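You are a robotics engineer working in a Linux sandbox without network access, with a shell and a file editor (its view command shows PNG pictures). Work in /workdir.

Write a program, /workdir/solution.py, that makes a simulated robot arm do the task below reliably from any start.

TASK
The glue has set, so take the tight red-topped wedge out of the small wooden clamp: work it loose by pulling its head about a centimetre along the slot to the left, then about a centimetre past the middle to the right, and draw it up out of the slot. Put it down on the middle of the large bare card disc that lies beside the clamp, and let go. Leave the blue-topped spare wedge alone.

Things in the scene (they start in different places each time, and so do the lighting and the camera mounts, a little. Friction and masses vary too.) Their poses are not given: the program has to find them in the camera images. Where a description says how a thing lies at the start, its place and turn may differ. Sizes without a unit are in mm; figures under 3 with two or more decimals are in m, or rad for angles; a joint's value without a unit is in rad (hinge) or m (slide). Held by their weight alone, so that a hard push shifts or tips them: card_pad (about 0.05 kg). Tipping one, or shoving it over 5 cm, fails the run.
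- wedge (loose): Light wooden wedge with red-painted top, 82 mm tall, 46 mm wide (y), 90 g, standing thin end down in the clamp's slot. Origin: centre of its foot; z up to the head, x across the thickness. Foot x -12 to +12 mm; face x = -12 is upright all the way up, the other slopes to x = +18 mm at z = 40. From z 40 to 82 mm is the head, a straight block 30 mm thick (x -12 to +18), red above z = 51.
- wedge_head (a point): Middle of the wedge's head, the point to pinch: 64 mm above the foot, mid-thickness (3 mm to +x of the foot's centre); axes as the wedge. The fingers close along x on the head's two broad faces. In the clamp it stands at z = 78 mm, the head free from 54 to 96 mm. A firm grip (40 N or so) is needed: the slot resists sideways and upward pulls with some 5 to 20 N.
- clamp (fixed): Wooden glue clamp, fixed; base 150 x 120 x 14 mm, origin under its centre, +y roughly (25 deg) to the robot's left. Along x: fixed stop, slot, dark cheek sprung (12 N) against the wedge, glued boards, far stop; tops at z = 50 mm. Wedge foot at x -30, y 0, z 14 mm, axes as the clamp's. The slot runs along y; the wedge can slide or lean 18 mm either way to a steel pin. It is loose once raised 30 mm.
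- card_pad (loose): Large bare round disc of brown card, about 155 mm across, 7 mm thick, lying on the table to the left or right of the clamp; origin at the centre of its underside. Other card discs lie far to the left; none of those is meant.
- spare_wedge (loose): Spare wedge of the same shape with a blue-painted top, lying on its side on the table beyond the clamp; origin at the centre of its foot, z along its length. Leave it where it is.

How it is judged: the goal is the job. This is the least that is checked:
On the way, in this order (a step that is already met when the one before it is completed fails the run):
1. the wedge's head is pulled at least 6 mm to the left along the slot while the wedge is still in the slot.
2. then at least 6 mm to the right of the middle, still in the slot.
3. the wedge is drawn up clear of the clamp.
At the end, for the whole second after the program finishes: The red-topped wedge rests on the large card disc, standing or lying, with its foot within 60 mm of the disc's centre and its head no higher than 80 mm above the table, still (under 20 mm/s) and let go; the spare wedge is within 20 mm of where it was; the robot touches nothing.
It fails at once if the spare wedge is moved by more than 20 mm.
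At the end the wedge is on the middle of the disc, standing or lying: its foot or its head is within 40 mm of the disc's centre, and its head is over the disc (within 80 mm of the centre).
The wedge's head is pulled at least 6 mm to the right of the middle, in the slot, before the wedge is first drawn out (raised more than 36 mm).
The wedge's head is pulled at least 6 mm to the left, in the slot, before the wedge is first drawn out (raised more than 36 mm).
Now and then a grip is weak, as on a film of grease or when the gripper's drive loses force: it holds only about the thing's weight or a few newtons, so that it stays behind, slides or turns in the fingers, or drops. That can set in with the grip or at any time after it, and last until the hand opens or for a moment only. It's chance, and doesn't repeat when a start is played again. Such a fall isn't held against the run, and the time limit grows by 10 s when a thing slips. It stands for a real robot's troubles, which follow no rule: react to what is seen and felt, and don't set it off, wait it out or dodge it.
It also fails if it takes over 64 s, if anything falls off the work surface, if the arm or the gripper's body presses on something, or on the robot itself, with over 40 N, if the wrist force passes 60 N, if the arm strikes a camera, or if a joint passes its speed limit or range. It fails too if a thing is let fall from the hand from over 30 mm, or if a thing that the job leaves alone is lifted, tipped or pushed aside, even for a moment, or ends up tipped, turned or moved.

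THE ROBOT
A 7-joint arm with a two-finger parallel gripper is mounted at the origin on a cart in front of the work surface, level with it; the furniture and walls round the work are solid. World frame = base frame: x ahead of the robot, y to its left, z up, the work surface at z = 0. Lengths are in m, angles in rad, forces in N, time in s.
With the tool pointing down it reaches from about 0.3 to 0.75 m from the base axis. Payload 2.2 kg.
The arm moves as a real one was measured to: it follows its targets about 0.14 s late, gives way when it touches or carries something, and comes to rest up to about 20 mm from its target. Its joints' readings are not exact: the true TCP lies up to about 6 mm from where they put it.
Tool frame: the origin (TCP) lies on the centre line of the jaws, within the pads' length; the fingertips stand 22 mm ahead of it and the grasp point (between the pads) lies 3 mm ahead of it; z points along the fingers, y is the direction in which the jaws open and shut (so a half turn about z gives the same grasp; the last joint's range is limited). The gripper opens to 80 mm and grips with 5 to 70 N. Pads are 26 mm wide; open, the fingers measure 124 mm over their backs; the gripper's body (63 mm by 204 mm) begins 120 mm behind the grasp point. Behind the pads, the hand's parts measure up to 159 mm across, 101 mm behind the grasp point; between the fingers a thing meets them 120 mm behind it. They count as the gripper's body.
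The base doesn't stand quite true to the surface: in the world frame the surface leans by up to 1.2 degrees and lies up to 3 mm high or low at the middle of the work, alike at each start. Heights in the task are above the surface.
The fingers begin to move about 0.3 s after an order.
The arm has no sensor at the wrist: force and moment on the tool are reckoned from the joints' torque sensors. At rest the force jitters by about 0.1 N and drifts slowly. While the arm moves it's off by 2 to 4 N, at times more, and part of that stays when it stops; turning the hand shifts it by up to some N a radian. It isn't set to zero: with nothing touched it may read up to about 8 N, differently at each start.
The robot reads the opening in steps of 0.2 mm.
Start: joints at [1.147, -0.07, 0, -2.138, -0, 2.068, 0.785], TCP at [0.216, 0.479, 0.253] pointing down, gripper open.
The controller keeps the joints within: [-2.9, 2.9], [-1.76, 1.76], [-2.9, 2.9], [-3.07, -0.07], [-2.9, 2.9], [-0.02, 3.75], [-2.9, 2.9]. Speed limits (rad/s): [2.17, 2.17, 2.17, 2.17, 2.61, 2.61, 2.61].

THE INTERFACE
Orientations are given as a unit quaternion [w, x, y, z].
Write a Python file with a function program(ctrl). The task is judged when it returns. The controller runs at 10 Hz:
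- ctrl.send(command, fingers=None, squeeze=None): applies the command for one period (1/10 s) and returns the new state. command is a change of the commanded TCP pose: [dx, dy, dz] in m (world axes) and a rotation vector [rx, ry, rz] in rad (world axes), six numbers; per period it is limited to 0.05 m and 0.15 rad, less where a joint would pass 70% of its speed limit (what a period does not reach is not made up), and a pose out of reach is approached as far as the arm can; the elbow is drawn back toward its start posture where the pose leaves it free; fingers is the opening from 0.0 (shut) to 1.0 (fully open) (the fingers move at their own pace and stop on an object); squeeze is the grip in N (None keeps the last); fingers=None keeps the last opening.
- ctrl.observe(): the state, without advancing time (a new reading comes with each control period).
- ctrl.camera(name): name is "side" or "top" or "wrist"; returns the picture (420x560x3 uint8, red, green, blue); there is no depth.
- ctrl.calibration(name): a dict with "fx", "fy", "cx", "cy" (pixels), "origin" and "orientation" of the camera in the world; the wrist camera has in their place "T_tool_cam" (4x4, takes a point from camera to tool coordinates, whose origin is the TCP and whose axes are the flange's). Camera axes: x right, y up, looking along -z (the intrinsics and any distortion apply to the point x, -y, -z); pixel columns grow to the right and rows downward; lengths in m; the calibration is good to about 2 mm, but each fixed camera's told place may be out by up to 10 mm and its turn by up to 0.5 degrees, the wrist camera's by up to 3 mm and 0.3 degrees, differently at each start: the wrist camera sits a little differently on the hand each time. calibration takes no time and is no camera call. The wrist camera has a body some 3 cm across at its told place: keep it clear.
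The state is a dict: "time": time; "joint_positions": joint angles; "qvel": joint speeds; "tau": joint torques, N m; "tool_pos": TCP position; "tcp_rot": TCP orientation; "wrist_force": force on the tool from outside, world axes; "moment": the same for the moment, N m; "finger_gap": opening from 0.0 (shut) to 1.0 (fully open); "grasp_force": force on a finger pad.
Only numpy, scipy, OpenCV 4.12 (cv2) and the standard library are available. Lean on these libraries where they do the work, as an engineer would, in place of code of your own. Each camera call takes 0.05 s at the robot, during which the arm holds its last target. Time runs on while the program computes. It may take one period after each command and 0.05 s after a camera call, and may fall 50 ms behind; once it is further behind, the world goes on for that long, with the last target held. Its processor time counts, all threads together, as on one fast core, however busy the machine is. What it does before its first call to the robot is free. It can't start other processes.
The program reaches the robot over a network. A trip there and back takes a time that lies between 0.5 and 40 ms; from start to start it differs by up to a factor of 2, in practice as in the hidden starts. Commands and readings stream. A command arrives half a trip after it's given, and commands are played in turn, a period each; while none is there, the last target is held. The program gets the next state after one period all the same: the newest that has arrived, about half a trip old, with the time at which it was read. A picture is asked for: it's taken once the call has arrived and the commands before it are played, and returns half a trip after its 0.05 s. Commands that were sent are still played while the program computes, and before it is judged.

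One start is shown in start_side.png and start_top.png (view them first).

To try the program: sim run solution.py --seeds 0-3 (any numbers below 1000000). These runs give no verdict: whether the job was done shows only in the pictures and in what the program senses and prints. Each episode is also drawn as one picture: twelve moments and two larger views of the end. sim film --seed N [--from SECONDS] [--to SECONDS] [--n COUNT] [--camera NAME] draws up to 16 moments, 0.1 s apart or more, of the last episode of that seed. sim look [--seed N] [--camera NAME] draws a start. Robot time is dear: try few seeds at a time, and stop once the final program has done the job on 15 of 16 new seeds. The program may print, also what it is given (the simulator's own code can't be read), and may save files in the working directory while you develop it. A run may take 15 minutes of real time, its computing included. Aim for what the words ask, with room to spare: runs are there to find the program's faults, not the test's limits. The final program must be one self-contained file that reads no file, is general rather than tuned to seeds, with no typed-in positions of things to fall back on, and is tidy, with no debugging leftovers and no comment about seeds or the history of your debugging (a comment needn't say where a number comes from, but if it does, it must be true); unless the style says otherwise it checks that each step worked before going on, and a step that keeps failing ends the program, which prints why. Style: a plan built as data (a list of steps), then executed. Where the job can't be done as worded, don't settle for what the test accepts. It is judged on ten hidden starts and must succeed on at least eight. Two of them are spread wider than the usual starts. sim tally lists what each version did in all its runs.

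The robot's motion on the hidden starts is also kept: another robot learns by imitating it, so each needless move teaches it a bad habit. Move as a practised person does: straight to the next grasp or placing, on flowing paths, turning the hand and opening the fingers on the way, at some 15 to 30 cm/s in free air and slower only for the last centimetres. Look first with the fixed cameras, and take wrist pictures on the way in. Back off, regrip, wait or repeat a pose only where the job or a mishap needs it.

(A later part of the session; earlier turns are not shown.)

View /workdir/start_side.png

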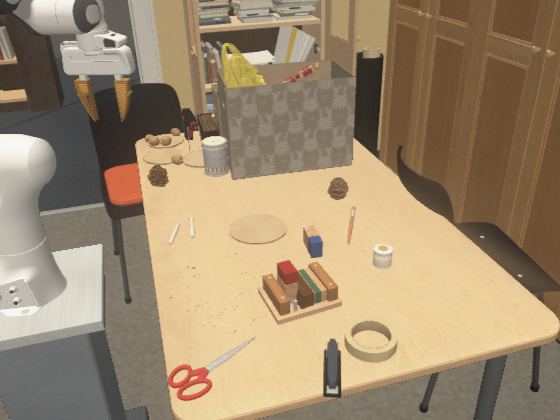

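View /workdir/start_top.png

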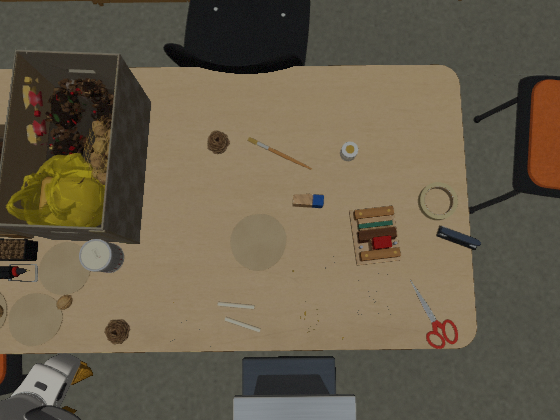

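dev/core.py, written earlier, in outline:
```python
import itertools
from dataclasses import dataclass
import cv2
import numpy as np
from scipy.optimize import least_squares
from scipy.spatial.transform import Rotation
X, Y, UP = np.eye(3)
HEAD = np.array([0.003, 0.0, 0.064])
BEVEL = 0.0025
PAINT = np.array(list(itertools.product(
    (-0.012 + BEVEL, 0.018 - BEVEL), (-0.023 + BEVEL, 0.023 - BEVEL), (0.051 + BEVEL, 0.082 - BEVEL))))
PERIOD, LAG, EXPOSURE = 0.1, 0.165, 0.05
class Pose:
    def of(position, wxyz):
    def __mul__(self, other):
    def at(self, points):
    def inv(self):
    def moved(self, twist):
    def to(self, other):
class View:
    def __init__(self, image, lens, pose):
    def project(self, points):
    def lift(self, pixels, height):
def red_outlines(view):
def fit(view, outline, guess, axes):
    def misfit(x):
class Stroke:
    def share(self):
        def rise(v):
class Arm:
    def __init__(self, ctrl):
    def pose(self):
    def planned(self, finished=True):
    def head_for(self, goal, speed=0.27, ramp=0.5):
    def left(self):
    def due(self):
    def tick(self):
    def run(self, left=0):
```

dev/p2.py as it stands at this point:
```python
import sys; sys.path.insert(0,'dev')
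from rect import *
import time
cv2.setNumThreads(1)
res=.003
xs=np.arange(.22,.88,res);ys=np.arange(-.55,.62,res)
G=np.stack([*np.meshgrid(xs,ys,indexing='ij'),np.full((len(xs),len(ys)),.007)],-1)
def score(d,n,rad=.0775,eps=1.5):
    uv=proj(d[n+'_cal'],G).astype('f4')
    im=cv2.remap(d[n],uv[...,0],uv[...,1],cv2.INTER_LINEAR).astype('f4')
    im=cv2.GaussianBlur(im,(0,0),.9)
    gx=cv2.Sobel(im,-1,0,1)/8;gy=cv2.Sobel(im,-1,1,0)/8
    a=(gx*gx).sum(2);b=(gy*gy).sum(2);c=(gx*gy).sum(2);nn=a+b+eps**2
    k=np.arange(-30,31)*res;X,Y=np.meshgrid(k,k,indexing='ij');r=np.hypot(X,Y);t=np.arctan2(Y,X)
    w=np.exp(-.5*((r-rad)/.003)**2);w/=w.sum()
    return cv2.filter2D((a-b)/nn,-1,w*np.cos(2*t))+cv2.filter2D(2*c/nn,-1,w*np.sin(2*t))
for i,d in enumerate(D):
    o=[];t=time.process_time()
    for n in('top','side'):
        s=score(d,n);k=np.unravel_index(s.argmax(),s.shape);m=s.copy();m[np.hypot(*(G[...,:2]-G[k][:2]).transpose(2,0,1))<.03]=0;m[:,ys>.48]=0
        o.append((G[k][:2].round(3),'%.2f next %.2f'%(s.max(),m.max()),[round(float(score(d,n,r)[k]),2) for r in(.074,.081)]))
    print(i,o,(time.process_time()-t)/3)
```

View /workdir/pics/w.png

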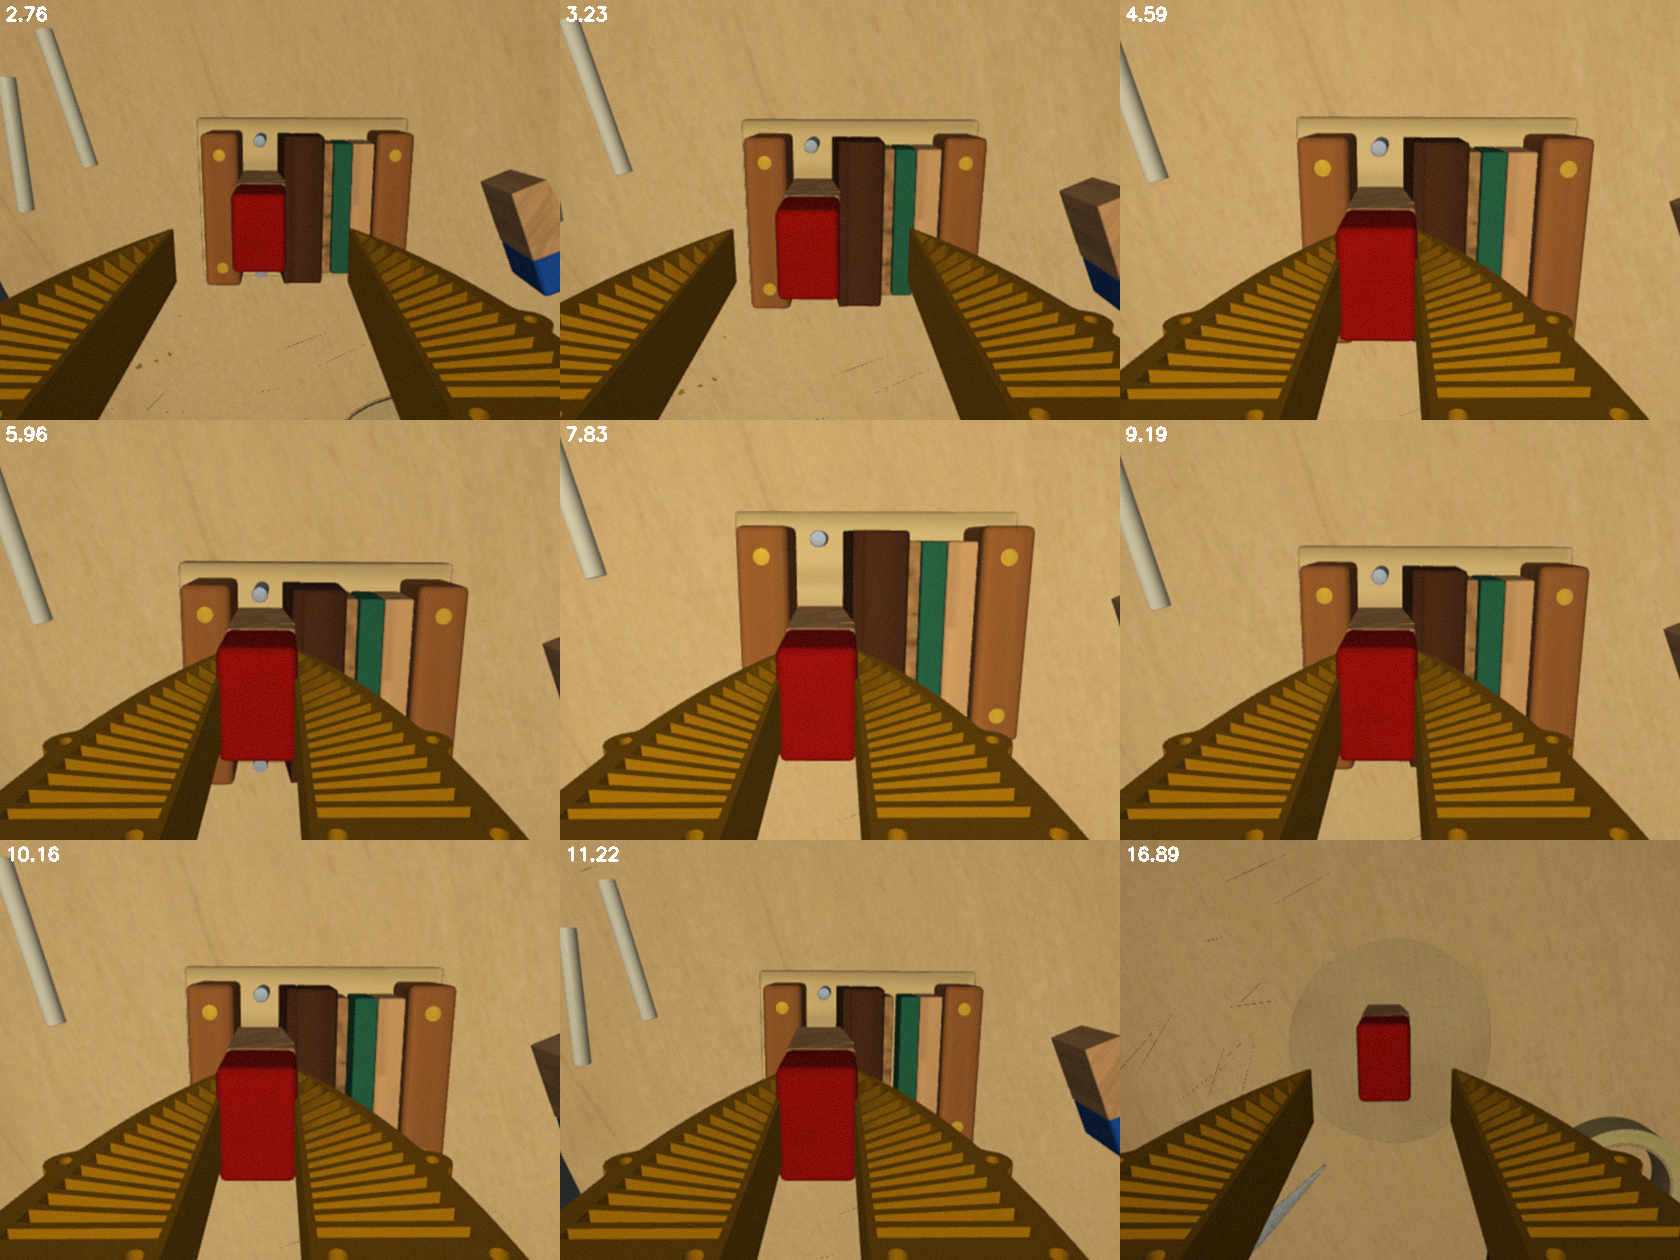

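```bash
cd /workdir; mkdir -p data/looks; for s in $(seq 100 179); do f=$(sim look --seed $s --camera top | awk '{print $2}'); mv $f data/looks/top_$s.png; done; cat > dev/p4.py <<'E'
import sys; sys.path.insert(0,'dev')
from core import *
import pickle,glob
exec(open('dev/p2.py').read().split('for i,d in')[0])
base=D[0];orb=cv2.SIFT_create();k0,d0=orb.detectAndCompute(base['top'],None)
out=[]
for f in sorted(glob.glob('data/looks/top*')):
    im=cv2.imread(f)[:,:,::-1].copy();k1,d1=orb.detectAndCompute(im,None)
    m=[a for a,b in cv2.BFMatcher().knnMatch(d1,d0,2) if a.distance<.7*b.distance]
    H,_=cv2.estimateAffinePartial2D(np.float32([k1[a.queryIdx].pt for a in m]),np.float32([k0[a.trainIdx].pt for a in m]))
    w=cv2.warpAffine(im,H,(560,420));c=base['top_cal'];v=View(w,c,Pose.of(c['origin'],c['orientation']))
    P=[v.lift(o[:,0].mean(0),.09) for o in red_outlines(v) if 120<cv2.contourArea(o)<330];P=[p for p in P if -.36<p[1]<.45]
    s=score({'top':w,'top_cal':c},'top');s[:,ys>.48]=0;k=np.unravel_index(s.argmax(),s.shape)
    if len(P)!=1: print(f,P);continue
    out.append([int(f[-7:-4]),*P[0][:2],*G[k][:2],s.max(),np.linalg.norm(P[0][:2]-G[k][:2])])
out=np.array(out);np.set_printoptions(precision=3,suppress=True);print(out.min(0),out.max(0));print(out[np.argsort(-np.maximum(out[:,2],out[:,4]))[:8]]);print(out[np.argsort(out[:,5])[:6]]);print(out[np.argsort(-np.hypot(out[:,1],out[:,2]))[:3]],out[np.argsort(-np.hypot(out[:,3],out[:,4]))[:3]])
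E
python3 dev/p4.py
```

```bash
cd /workdir; cat > dev/m1.py <<'E'
import numpy as np
def sim(goal,fr,k,tau,cap,w=9.5,z=.68,delay=.02,st=1.1,pre=0,done=1.5):
    x=v=u=0;hist=[0]*200;prev=0;t=0;stop=None;d=0
    for n in range(60):
        rem=goal-d-(d-prev)*tau/.1
        if stop is None and goal-d<done: stop=t
        un=(u+np.clip(k*rem,-cap,cap)+(pre*fr if n==0 else 0)) if stop is None else (u if t-stop<.05 else d)
        for i in range(100):
            uu=u+(un-u)*(i+1)/100;a=w*w*(uu-x)-2*z*w*v
            if abs(v)<1e-2 and abs(a)<w*w*fr*st: v=0
            else:
                sg=np.sign(v) if abs(v)>=1e-2 else np.sign(a); v2=v+(a-w*w*fr*sg)*1e-3; v=0 if v2*sg<0 else v2
            x+=v*1e-3;hist.append(x)
        u=un;t+=.1;prev=d;d=hist[-1-int(delay*1000)]
        if stop is not None and t>stop+.4:break
    return '%.1f/%.1fs'%(x,stop or 99)
for k,tau,cap in[(.4,.2,4),(.5,.2,5),(.5,.3,5),(.4,.3,4),(.6,.25,5),(.5,.2,4)]:
    print(k,tau,cap,[sim(10,f,k,tau,cap,st=s) for f in(12,18,30,55) for s in(1,1.08)],[sim(21,f,k,tau,cap,pre=.6) for f in(12,18,30,55)])
E
python3 dev/m1.py
```

```text
data/looks/top_101.png [array([ 0.31569643, -0.35786919,  0.09      ]), array([ 0.4616429 , -0.12512283,  0.09      ])]
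data/looks/top_103.png [array([ 0.32441888, -0.35474427,  0.09      ]), array([ 0.56661237, -0.26595492,  0.09      ])]
data/looks/top_106.png [array([ 0.31458302, -0.35637931,  0.09      ]), array([ 0.54632845, -0.14091722,  0.09      ])]
data/looks/top_107.png [array([ 0.32701673, -0.34993976,  0.09      ]), array([0.62131445, 0.10896348, 0.09      ])]
data/looks/top_109.png [array([ 0.31337926, -0.35573645,  0.09      ]), array([ 0.55008179, -0.16869928,  0.09      ])]
data/looks/top_115.png [array([ 0.31443795, -0.35598456,  0.09      ]), array([ 0.5748208 , -0.24807965,  0.09      ])]
data/looks/top_116.png [array([ 0.31391856, -0.35675242,  0.09      ]), array([0.53784307, 0.24729896, 0.09      ])]
data/looks/top_119.png [array([ 0.31665092, -0.35539359,  0.09      ]), array([0.64843279, 0.19182127, 0.09      ])]
data/looks/top_120.png [array([ 0.32777705, -0.34817352,  0.09      ]), array([0.50892613, 0.05419354, 0.09      ])]
data/looks/top_134.png [array([ 0.31263937, -0.35847723,  0.09      ]), array([ 0.53597357, -0.19454589,  0.09      ])]
data/looks/top_137.png [array([ 0.32411532, -0.35842252,  0.09      ]), array([0.54810082, 0.20803943, 0.09      ])]
data/looks/top_145.png [array([ 0.31117608, -0.35082906,  0.09      ]), array([0.59657738, 0.23094219, 0.09      ])]
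data/looks/top_148.png [array([ 0.31141385, -0.3552647 ,  0.09      ]), array([ 0.6062754 , -0.12682433,  0.09      ])]
data/looks/top_150.png [array([ 0.31388229, -0.35619713,  0.09      ]), array([0.52632799, 0.22202973, 0.09      ])]
data/looks/top_152.png [array([ 0.31677377, -0.35853834,  0.09      ]), array([ 0.44952741, -0.21367861,  0.09      ])]
data/looks/top_155.png [array([ 0.32853183, -0.35432334,  0.09      ]), array([0.53339798, 0.10358783, 0.09      ])]
data/looks/top_162.png [array([ 0.32827799, -0.34883693,  0.09      ]), array([ 0.5883372 , -0.20889678,  0.09      ])]
data/looks/top_164.png [array([ 0.31508223, -0.35538868,  0.09      ]), array([0.58873664, 0.21459851, 0.09      ])]
data/looks/top_167.png [array([ 0.31612701, -0.35939189,  0.09      ]), array([0.55141701, 0.11394233, 0.09      ])]
data/looks/top_169.png [array([ 0.31298929, -0.35648403,  0.09      ]), array([0.47552732, 0.27403798, 0.09      ])]
data/looks/top_172.png [array([ 0.31567643, -0.35729625,  0.09      ]), array([ 0.619268  , -0.07290858,  0.09      ])]
data/looks/top_175.png [array([ 0.31373566, -0.3549203 ,  0.09      ]), array([ 0.55828399, -0.20242324,  0.09      ])]
[100.      0.447  -0.234   0.475  -0.253   0.513   0.251] [179.      0.642   0.321   0.667   0.314   0.806   0.391]
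[[179.      0.536   0.321   0.547  -0.07    0.698   0.391]
 [118.      0.548  -0.071   0.598   0.314   0.794   0.388]
 [171.      0.447   0.297   0.511  -0.049   0.746   0.352]
 [100.      0.529   0.296   0.559  -0.034   0.754   0.332]
 [139.      0.455   0.29    0.511  -0.082   0.779   0.376]
 [102.      0.543   0.272   0.598  -0.067   0.513   0.344]
 [128.      0.492  -0.034   0.553   0.272   0.713   0.312]
 [133.      0.575   0.257   0.577  -0.082   0.77    0.339]]
[[102.      0.543   0.272   0.598  -0.067   0.513   0.344]
 [104.      0.546   0.202   0.541  -0.124   0.533   0.326]
 [146.      0.597   0.139   0.628  -0.202   0.567   0.342]
 [140.      0.606   0.091   0.625  -0.241   0.571   0.332]
 [141.      0.561  -0.233   0.598   0.11    0.604   0.345]
 [163.      0.642   0.049   0.631  -0.232   0.614   0.281]]
[[153.      0.624   0.253   0.616  -0.031   0.725   0.284]
 [151.      0.625  -0.208   0.655   0.107   0.775   0.317]
 [163.      0.642   0.049   0.631  -0.232   0.614   0.281]] [[147.      0.624  -0.136   0.667   0.224   0.745   0.363]
 [118.      0.548  -0.071   0.598   0.314   0.794   0.388]
 [163.      0.642   0.049   0.631  -0.232   0.614   0.281]]
```

```text
0.4 0.2 4 ['9.3/0.8s', '9.3/0.8s', '9.4/0.9s', '9.5/0.9s', '9.4/1.2s', '9.7/1.2s', '9.3/1.9s', '10.6/1.8s'] ['21.0/1.3s', '21.4/1.4s', '22.2/1.6s', '23.6/1.9s']
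0.5 0.2 5 ['10.3/0.7s', '10.3/0.7s', '10.3/0.8s', '10.4/0.8s', '10.5/1.0s', '10.8/1.0s', '10.5/1.5s', '11.6/1.5s'] ['21.3/1.3s', '21.9/1.5s', '22.3/1.6s', '24.4/2.0s']
0.5 0.3 5 ['8.9/0.7s', '9.0/0.7s', '8.9/0.8s', '9.0/0.8s', '8.9/1.0s', '9.3/1.0s', '8.9/1.5s', '10.1/1.5s'] ['20.6/1.3s', '20.8/1.3s', '21.4/1.4s', '23.4/1.7s']
0.4 0.3 4 ['9.4/1.5s', '9.9/1.6s', '9.6/1.7s', '10.1/1.8s', '9.6/2.0s', '10.7/2.4s', '9.5/2.6s', '9.2/1.9s'] ['20.0/1.3s', '20.1/1.4s', '20.6/1.5s', '22.2/1.8s']
0.6 0.25 5 ['9.8/0.7s', '9.8/0.7s', '9.9/0.8s', '10.0/0.8s', '10.0/1.0s', '10.1/1.0s', '10.0/1.5s', '10.8/1.5s'] ['21.4/1.3s', '21.7/1.4s', '22.6/1.5s', '24.2/1.8s']
0.5 0.2 4 ['9.7/0.8s', '9.7/0.8s', '9.9/0.9s', '10.0/0.9s', '9.9/1.2s', '10.2/1.2s', '10.0/1.8s', '10.9/1.8s'] ['21.3/1.3s', '21.6/1.4s', '22.6/1.6s', '24.1/1.9s']
```

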